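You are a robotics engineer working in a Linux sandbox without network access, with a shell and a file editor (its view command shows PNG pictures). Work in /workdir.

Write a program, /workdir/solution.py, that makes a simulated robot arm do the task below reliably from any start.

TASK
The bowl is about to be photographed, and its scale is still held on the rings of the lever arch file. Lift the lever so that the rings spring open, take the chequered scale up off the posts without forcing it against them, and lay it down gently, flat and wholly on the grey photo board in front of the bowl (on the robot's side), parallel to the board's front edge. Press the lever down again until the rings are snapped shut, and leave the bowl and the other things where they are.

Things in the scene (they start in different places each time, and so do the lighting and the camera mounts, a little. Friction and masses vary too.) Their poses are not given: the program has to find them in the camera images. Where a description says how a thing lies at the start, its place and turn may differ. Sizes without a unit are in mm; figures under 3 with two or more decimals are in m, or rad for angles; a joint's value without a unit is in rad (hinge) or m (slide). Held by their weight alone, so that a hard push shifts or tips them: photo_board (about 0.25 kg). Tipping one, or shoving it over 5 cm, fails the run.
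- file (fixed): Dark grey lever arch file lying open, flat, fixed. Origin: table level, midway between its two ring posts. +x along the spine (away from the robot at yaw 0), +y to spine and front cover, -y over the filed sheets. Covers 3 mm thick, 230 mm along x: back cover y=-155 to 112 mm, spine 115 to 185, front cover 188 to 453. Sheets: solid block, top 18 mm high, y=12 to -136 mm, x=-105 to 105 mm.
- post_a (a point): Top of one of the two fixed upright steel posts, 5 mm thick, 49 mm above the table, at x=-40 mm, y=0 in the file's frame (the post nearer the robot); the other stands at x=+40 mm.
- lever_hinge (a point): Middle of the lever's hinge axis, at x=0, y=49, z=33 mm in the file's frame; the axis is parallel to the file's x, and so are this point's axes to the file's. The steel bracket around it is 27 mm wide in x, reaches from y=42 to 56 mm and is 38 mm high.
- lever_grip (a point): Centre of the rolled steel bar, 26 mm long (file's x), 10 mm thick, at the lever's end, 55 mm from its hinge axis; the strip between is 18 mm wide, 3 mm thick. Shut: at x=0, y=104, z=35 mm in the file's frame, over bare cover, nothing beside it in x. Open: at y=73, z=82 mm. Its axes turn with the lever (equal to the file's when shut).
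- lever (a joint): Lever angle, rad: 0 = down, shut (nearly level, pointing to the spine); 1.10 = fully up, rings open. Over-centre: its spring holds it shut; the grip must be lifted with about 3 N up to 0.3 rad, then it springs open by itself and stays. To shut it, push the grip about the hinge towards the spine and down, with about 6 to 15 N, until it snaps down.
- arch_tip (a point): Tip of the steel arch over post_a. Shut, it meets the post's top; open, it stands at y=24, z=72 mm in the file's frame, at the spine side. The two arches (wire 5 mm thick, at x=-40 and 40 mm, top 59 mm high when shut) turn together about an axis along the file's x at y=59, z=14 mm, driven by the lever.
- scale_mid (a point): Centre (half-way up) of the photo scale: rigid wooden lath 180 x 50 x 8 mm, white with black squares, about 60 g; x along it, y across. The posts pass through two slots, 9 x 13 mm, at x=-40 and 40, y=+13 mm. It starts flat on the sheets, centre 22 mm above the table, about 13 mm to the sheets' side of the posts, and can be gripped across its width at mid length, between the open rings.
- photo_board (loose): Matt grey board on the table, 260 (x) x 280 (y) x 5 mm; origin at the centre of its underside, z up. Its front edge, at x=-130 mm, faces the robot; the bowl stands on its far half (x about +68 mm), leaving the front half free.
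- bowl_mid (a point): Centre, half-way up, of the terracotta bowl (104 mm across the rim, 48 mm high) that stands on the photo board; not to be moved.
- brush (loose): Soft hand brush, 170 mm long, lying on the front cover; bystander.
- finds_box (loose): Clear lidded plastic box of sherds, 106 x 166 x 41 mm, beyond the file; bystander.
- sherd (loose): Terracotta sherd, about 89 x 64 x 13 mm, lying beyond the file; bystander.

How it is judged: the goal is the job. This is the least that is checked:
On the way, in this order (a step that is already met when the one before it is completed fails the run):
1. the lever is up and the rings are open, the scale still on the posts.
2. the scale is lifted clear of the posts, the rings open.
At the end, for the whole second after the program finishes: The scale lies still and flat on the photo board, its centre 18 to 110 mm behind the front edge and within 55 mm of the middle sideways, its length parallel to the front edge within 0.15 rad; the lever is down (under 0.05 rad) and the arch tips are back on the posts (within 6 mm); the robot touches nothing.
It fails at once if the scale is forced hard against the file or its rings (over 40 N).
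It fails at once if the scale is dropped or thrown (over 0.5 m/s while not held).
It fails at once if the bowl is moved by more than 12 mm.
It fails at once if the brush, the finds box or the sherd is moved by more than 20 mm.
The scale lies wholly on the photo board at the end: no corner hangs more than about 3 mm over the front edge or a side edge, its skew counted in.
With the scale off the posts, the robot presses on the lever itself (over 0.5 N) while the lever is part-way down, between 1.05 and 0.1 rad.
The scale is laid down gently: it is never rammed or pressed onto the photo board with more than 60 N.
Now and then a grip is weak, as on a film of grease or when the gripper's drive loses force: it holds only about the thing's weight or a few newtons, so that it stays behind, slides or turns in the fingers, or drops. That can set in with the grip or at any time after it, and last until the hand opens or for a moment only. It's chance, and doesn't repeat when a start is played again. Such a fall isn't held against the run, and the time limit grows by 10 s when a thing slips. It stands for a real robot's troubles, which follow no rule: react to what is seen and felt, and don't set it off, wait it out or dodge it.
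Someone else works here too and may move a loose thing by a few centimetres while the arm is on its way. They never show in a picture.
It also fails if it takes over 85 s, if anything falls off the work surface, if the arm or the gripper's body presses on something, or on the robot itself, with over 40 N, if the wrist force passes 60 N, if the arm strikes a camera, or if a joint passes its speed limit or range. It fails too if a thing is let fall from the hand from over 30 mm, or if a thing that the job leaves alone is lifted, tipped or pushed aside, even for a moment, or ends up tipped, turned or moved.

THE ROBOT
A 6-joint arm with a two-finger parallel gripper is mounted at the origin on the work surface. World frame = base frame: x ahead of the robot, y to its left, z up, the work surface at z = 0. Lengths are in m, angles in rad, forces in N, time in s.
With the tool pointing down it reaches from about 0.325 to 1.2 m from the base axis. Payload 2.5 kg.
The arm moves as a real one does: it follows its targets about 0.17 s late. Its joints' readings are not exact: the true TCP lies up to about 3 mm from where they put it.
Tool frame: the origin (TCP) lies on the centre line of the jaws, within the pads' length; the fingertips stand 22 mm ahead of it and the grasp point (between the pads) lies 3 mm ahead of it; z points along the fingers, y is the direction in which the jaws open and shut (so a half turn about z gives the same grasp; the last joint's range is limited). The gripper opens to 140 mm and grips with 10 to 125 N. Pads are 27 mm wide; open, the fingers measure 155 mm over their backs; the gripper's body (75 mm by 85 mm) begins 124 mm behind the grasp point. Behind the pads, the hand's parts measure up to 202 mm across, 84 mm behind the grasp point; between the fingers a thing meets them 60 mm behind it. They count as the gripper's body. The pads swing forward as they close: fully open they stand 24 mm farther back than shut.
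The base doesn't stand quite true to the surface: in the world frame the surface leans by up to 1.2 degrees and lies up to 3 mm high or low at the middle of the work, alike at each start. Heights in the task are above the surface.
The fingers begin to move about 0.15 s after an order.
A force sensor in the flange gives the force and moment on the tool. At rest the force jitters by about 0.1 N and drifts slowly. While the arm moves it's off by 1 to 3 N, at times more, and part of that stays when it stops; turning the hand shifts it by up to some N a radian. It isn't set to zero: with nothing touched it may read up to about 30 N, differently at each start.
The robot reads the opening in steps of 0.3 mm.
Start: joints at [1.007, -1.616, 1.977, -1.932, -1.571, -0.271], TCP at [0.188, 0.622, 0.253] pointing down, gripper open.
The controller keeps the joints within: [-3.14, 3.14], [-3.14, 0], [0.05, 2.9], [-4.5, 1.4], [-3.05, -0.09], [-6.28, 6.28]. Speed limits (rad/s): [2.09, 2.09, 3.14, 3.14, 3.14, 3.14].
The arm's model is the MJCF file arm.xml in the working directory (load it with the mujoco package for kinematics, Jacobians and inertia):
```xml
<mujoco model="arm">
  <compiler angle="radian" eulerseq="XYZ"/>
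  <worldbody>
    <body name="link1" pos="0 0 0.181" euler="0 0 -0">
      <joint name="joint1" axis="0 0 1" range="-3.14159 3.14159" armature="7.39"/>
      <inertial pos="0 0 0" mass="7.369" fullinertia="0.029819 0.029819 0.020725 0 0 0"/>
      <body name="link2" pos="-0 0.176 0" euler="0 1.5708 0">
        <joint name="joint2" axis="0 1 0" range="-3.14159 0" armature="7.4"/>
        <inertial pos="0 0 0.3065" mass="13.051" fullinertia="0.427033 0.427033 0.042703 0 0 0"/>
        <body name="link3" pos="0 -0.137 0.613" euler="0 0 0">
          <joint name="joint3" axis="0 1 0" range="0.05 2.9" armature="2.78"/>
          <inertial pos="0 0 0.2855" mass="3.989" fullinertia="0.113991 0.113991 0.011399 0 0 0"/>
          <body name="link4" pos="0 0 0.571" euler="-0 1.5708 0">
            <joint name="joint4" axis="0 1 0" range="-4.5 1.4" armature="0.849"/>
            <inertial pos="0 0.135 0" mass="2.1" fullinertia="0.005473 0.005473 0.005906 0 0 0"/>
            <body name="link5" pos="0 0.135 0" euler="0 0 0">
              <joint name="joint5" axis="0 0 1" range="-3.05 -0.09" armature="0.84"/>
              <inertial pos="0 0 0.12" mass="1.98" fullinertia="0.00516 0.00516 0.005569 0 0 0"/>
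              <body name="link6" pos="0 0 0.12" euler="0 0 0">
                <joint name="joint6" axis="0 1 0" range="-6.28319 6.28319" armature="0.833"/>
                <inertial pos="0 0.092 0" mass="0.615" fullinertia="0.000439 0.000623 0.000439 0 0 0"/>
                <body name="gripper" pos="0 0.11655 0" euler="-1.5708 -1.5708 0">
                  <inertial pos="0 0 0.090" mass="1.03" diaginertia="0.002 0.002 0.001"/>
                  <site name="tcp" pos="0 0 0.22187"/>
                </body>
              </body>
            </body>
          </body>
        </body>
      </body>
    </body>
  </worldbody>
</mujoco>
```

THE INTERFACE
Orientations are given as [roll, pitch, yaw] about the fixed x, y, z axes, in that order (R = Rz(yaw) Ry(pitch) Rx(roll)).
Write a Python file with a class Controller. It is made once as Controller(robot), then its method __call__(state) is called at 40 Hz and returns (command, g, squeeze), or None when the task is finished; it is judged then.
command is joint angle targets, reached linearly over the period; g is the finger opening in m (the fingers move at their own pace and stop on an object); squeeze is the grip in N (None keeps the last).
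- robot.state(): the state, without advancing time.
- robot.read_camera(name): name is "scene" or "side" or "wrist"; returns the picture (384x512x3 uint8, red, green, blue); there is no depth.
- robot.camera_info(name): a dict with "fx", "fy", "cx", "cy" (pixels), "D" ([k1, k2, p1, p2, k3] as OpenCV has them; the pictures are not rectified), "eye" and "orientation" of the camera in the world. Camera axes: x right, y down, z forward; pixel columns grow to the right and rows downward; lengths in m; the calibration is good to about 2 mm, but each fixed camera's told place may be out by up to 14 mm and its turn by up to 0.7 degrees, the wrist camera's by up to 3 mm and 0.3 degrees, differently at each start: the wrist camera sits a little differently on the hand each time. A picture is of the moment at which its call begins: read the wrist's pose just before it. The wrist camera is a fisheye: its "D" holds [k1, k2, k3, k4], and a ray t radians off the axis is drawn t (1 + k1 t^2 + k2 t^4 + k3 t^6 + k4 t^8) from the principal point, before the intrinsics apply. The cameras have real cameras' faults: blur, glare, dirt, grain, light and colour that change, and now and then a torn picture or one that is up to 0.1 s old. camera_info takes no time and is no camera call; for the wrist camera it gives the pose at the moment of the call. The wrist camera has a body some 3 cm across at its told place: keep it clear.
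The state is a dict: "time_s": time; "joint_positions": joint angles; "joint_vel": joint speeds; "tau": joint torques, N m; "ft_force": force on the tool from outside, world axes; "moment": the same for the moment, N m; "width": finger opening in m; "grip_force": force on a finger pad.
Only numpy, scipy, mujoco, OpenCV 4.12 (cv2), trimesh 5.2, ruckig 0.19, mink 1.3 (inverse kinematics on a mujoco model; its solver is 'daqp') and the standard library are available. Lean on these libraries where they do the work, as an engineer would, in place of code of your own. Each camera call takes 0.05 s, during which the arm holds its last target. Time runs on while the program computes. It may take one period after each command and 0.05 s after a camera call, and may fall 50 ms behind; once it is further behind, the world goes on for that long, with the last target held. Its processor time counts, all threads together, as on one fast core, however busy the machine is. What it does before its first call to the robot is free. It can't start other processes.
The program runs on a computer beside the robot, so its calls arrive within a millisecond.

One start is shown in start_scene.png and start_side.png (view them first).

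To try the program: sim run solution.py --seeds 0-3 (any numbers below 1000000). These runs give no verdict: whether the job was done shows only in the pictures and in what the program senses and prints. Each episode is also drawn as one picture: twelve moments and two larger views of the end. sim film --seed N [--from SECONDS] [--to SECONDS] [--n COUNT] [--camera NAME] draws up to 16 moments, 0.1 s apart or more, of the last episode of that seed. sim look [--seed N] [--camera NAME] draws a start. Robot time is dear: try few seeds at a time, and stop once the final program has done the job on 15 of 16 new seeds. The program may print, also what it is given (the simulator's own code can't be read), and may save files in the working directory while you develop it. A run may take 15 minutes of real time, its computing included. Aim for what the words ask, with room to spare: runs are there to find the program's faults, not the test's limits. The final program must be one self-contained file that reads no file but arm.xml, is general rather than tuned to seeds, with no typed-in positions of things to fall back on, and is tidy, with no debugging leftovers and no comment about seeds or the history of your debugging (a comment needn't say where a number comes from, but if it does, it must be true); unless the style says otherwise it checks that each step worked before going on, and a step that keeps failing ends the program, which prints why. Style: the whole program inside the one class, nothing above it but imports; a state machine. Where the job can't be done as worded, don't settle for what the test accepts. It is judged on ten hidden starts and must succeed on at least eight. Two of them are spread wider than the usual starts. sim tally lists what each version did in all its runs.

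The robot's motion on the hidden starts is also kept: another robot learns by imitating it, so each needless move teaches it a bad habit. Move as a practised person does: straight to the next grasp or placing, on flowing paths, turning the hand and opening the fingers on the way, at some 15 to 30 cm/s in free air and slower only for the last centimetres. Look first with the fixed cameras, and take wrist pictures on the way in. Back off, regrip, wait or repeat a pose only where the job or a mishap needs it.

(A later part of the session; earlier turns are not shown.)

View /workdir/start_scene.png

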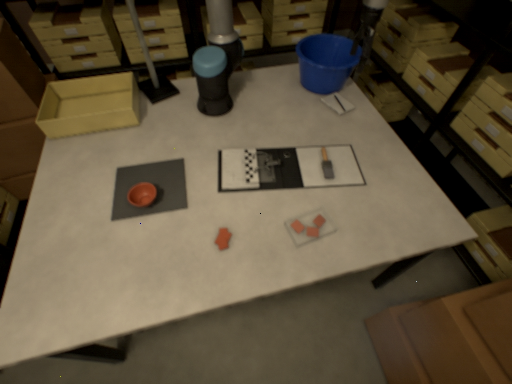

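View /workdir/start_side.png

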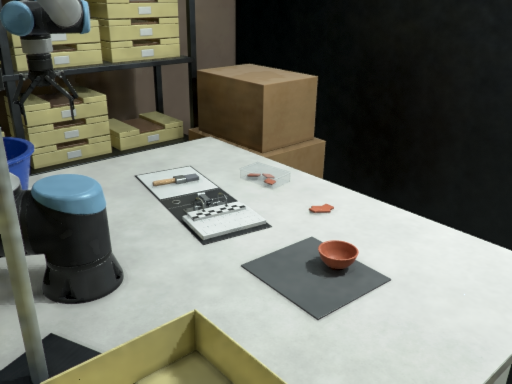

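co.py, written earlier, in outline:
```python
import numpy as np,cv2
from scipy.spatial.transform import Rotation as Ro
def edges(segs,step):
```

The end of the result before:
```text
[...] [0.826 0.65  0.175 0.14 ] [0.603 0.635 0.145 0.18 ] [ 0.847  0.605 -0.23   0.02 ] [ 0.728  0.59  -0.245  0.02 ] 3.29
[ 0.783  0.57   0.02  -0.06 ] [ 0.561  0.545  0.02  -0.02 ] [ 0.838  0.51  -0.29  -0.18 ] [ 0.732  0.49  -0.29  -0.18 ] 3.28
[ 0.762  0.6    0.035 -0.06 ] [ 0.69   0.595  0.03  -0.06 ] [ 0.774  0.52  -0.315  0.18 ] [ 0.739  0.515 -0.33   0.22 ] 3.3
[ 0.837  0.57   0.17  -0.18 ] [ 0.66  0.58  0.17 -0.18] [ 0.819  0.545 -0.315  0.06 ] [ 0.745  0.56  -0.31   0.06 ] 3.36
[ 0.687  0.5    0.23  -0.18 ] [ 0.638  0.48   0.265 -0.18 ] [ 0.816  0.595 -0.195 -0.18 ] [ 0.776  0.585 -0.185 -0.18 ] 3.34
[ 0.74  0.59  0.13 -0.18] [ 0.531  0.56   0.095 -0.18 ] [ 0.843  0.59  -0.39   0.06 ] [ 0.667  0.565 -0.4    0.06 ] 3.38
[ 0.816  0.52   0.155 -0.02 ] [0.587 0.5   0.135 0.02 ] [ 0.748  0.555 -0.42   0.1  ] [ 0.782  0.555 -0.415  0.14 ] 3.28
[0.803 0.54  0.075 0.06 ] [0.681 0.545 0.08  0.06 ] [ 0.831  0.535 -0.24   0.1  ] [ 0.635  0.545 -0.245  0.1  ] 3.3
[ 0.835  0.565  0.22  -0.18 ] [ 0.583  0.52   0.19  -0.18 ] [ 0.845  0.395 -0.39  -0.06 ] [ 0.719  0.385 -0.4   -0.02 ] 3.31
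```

```bash
cd /workdir; (sed '/^if __name__/,$d' co.py; cat <<'E'
import mujoco,pickle,time
class Controller:
    def __init__(s, robot):
        s.m=mujoco.MjModel.from_xml_path('arm.xml');s.d=mujoco.MjData(s.m)
        s.r=robot;s.gen=s.run();s.log=[]
    def fk(s,q):
        s.d.qpos[:]=q;mujoco.mj_kinematics(s.m,s.d);mujoco.mj_comPos(s.m,s.d);return s.d.site_xpos[0].copy(),s.d.site_xmat[0].reshape(3,3).copy()
    def ik(s,p,a):
        R=Ro.from_euler('xyz',[np.pi,0,a]).as_matrix();q=s.q.copy();J=np.zeros((6,6))
        for _ in range(4):
            pp,RR=s.fk(q);mujoco.mj_jacSite(s.m,s.d,J[:3],J[3:],0)
            q+=np.linalg.solve(J,np.r_[p-pp,Ro.from_matrix(R@RR.T).as_rotvec()])
        return q
    def go(s,p,a,T,g):
        p0,R=s.fk(s.q);a0=np.arctan2(R[1,0],R[0,0]);n=int(T*40)
        for i in range(n+14):
            u=min(1,(i+1)/n);u=u**3*(10-15*u+6*u*u)
            s.q=s.ik(p0+u*(p-p0),a0+u*(a-a0));yield s.q,g,20
        s.log.append((s.r.state(),s.r.camera_info('wrist'),s.r.read_camera('wrist')))
    def run(s):
        s.q=s.st['joint_positions'].copy()
        c,im=s.r.camera_info('scene'),s.r.read_camera('scene')
        _,x,y,a=search(c,im,FILE,(.6,0),(.35,.7),np.arange(-.7,.7,.06),.008)
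        _,bx,by,b=search(c,im,BOARD,(.6,0),(.35,.7),np.arange(-.7,.7,.06),.008)
        F=lambda *p:np.array([x,y,0])+Ro.from_euler('z',a).apply(p)
        B=lambda *p:np.array([bx,by,0])+Ro.from_euler('z',b).apply(p)
        yield from s.go(F(0,.16,.22),a+1.571,2,.14)
        yield from s.go(F(0,.104,.16),a+1.571,.8,.05)
        yield from s.go(F(0,.104,.095),a+1.571,.7,.05)
        yield from s.go(F(0,0,.14),a,1.4,.07)
        yield from s.go(F(0,-.013,.10),a,.6,.07)
        yield from s.go(B(-.065,0,.12),b-1.571,2,.05)
        pickle.dump((s.log,(x,y,a,bx,by,b)),open('d/p1_%d.pkl'%int(time.time()*1000),'wb'))
    def __call__(s, st):
        s.st=st
        return next(s.gen,None)
E
) > probe1.py; sim run probe1.py --seeds 0-1; python -c "
import pickle,glob,cv2,numpy as np
for k,f in enumerate(sorted(glob.glob('d/p1*'))):
    L,_=pickle.load(open(f,'rb'));I=[cv2.resize(l[2][...,::-1],None,fx=1.5,fy=1.5,interpolation=cv2.INTER_CUBIC) for l in L]
    cv2.imwrite(f'm{k}.png',np.vstack([np.hstack(I[i:i+2]) for i in (0,2,4)]));print([l[0]['time_s'] for l in L])
"
```

View /workdir/m0.png

View /workdir/m1.png

```text
seed 0: ran (11.9 s, 0.65 s of it while the program computed)
  peaks (forces smoothed over 0.04 s; joint_speed as a share of its limit): {'wrist_N': 1.26, 'joint_speed': 0.57}
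seed 1: ran (11.9 s, 0.65 s of it while the program computed)
  peaks (forces smoothed over 0.04 s; joint_speed as a share of its limit): {'wrist_N': 1.38, 'joint_speed': 0.57}
seed 0 drawn, picture: /workdir/pics/film_26_0.png
seed 1 drawn, picture: /workdir/pics/film_26_1.png
2 run
[3.05, 4.25, 5.35, 7.15, 8.15, 10.55]
[3.05, 4.25, 5.35, 7.15, 8.15, 10.55]
```

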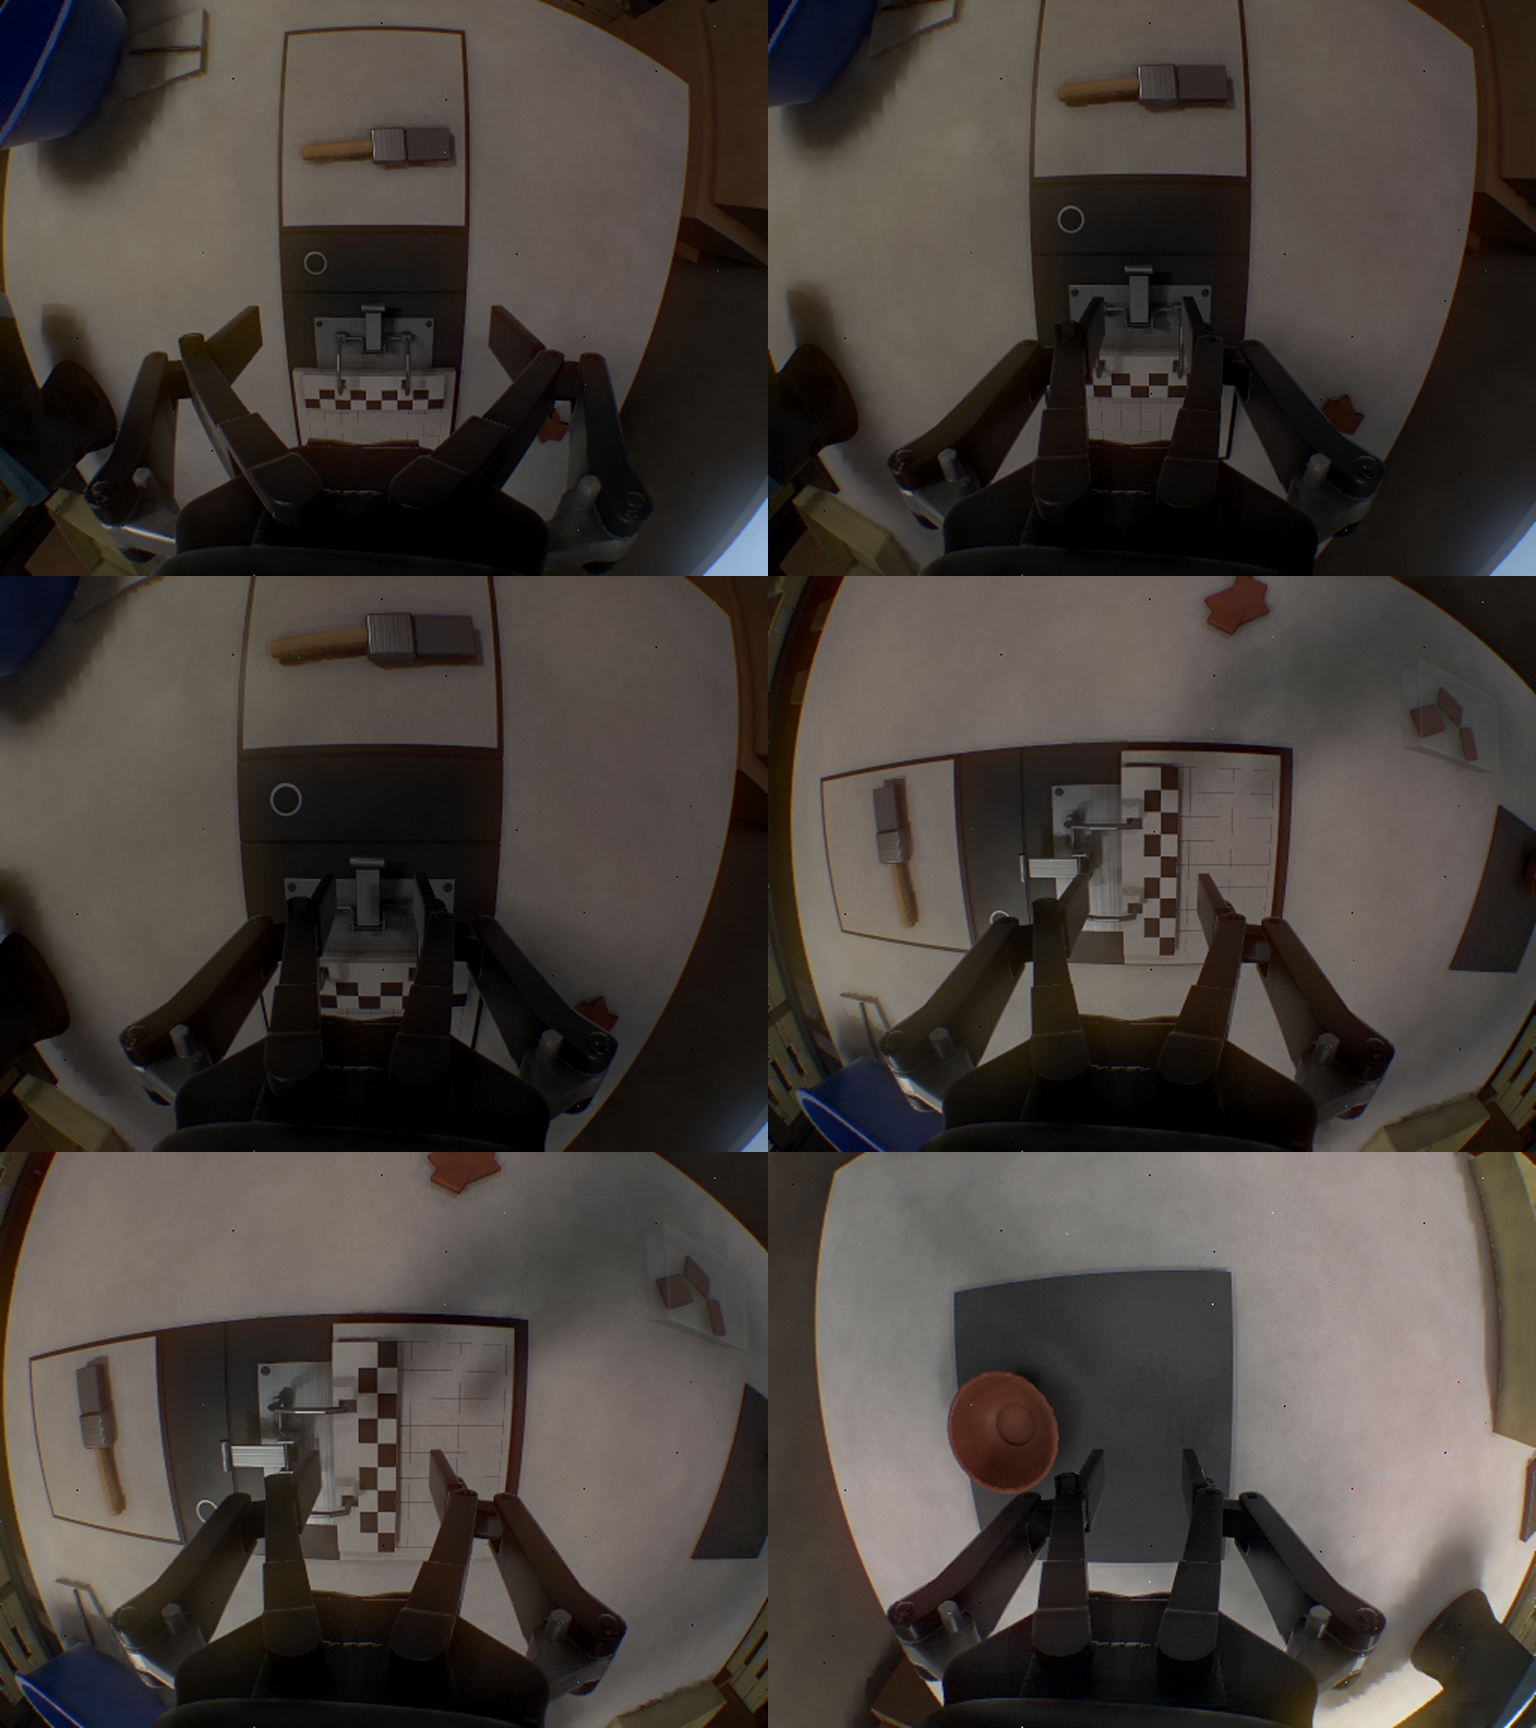

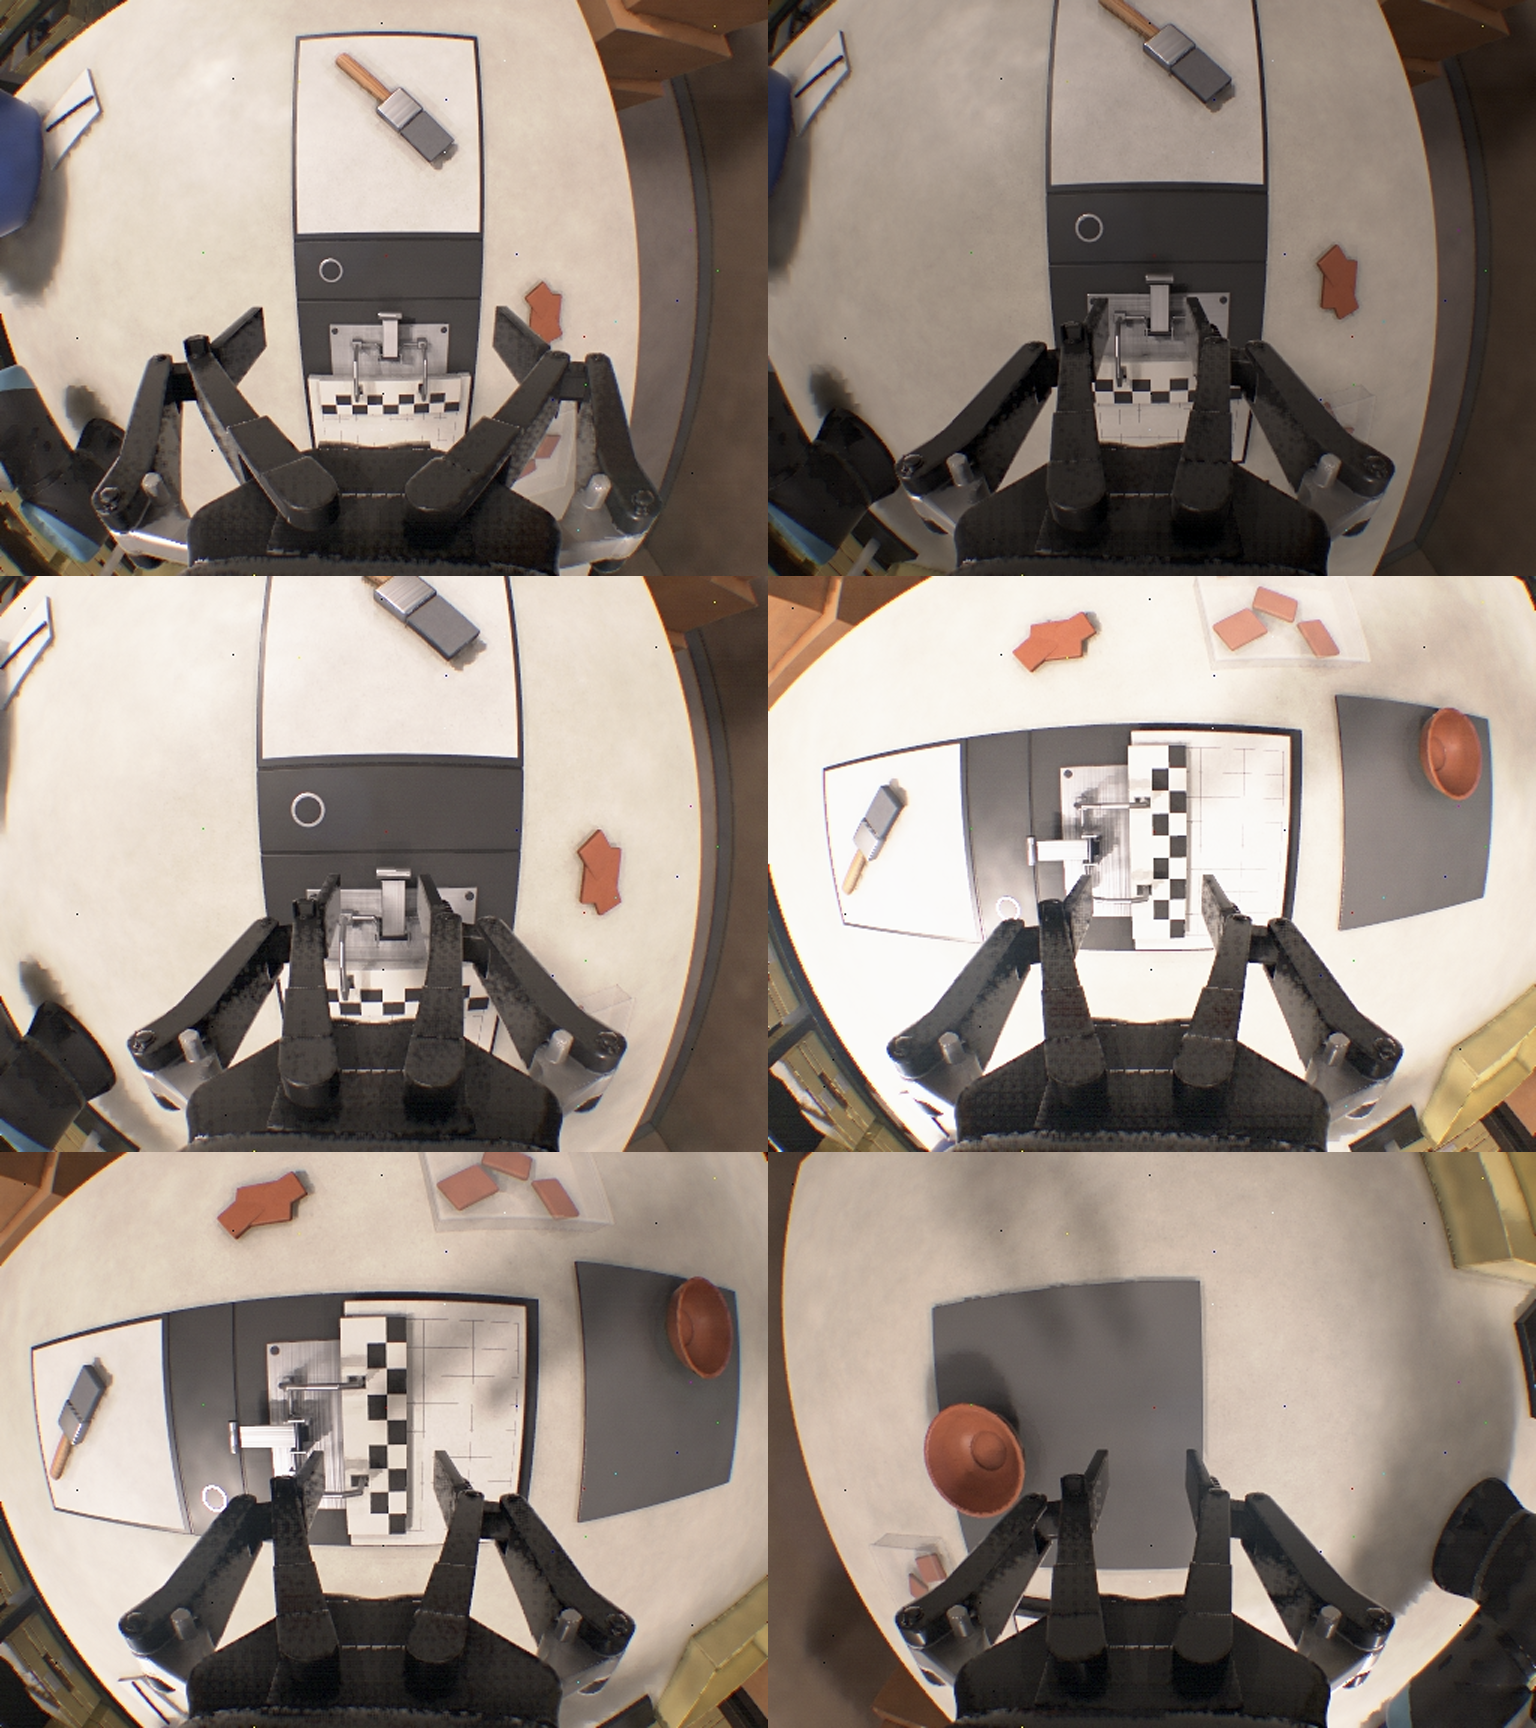

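```bash
cd /workdir; cat > v.py <<'E'
import numpy as np,cv2,pickle,glob
from co import *
from scipy.ndimage import map_coordinates
np.set_printoptions(precision=4,suppress=True,linewidth=200)
def proj(c,P):
    Q=(P-c['eye'])@Ro.from_euler('xyz',c['orientation']).as_matrix()
    r=np.hypot(Q[...,0],Q[...,1])+1e-9;t=np.arctan2(r,Q[...,2]);D=c['D']
    s=t*(1+t*t*(D[0]+t*t*(D[1]+t*t*(D[2]+t*t*D[3]))))/r
    return np.stack([Q[...,0]*s*c['fx']+c['cx'],Q[...,1]*s*c['fy']+c['cy']],-1)
def W(x,P): return x[:3]+P@Ro.from_euler('xyz',x[3:]).as_matrix().T
def fit(c,im,M,x):
    g=cv2.GaussianBlur(im[...,1].astype('f4'),(0,0),.6);P,N=M;x0=x.copy()
    for w in (12,8,4,3):
        u=proj(c,W(x,P));T=np.c_[-N[:,1],N[:,0],0*N[:,0]];t=proj(c,W(x,P+1e-3*T))-u;n=np.c_[-t[:,1],t[:,0]];n/=np.linalg.norm(n,axis=1)[:,None]
        n*=np.sign(((proj(c,W(x,P+1e-3*N))-u)*n).sum(1))[:,None]
        k=np.arange(-w,w+.1,.25);S=(u[:,None]+k[None,:,None]*n[:,None]).astype('f4')
        I=cv2.remap(g,S[...,0],S[...,1],cv2.INTER_CUBIC);G=I[:,4:]-I[:,:-4];j=G.argmax(1);o=k[2:-2][j];ok=(G.max(1)>6)&(u[:,1]>3)&(u[:,1]<290);tg=u+o[:,None]*n
        for _ in range(4):
            f=lambda x:((proj(c,W(x,P))-tg)*n).sum(1)
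            r=f(x);J=np.stack([(f(x+1e-5*e)-r)/1e-5 for e in np.eye(6)],1);ww=ok/(1+(r/(w/6))**2);L=np.diag([1e2,1e2,1e4,3e3,3e3,10])
            x=x-np.linalg.solve(J.T@(J*ww[:,None])+L,J.T@(ww*r)+L@(x-x0))
    return x,r,ok
FS=[(115,15,115,450,3,1,0),(-115,15,-115,450,3,-1,0),(-105,195,105,195,3,0,1),(-115,-155,115,-155,3,0,-1),(-105,-136,105,-136,18,0,1),(-115,453,115,453,3,0,1),(115,-150,115,15,3,1,0)]
if __name__=='__main__':
  rows=[]
  for f in sorted(glob.glob('d/p1*')):
    L,(x,y,a,*_)=pickle.load(open(f,'rb'));x=np.array([x,y,0,0,0,a]);row=[]
    for i,(st,c,im) in enumerate(L[:5]):
        x,r,ok=fit(c,im,edges(FS,6),x);k=np.cumsum([0]+[len(edges([s],6)[0]) for s in FS])
        print(x,[round(float(np.median(r[a:b][ok[a:b]])),2) if ok[a:b].any() else None for a,b in zip(k,k[1:])])
        if i in(0,4):
            X,Y=np.meshgrid(np.arange(.13,-.13,-.0005),np.arange(*((.48,.08) if i==0 else (.22,-.18)),-.0005),indexing='ij')
            u=proj(c,W(x,np.stack([X,Y,0*X+(.003 if i==0 else .026)],-1))).astype('f4');T=cv2.remap(im,u[...,0],u[...,1],cv2.INTER_CUBIC)[...,::-1]
            row.append((T*(240/np.percentile(T,98))).clip(0,255).astype('u1'))
    rows.append(np.hstack(row))
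  cv2.imwrite('m.png',np.vstack(rows))
E
python v.py
```

View /workdir/m.png

```text
[ 0.5414  0.2317 -0.002  -0.0101  0.0096  0.1988] [-0.02, -0.02, 0.0, None, None, -0.0, -0.04]
[ 0.5415  0.2316 -0.002  -0.0091  0.011   0.199 ] [-0.0, -0.02, -0.0, None, None, None, 0.03]
[ 0.5416  0.2315 -0.0019 -0.0093  0.0137  0.1992] [0.03, -0.02, -0.0, None, None, None, 0.02]
[ 0.5413  0.234  -0.0009 -0.0083  0.0108  0.1984] [0.01, -0.0, -0.01, -0.0, 0.0, -0.01, 0.01]
[ 0.5412  0.2338 -0.001  -0.0081  0.0094  0.1986] [0.0, 0.22, -0.01, -0.01, 0.01, -0.01, 0.01]
[ 0.5795  0.1025 -0.0009 -0.0128  0.0103 -0.211 ] [-0.01, 0.0, 0.01, None, None, -0.0, 0.01]
[ 0.5796  0.1025 -0.0009 -0.012   0.0118 -0.2109] [-0.02, 0.01, -0.05, None, None, None, 0.26]
[ 0.58    0.1022 -0.0006 -0.0127  0.0144 -0.2107] [-0.01, -0.02, -0.03, None, None, None, -1.8]
[ 0.5773  0.1034  0.0003 -0.0092  0.0045 -0.2115] [-0.0, 0.04, 0.02, 0.0, 0.02, -0.02, -0.01]
[ 0.5772  0.1033  0.0006 -0.0089  0.0053 -0.2116] [-0.01, 0.26, 0.01, -0.01, 0.02, 0.01, -0.0]
```

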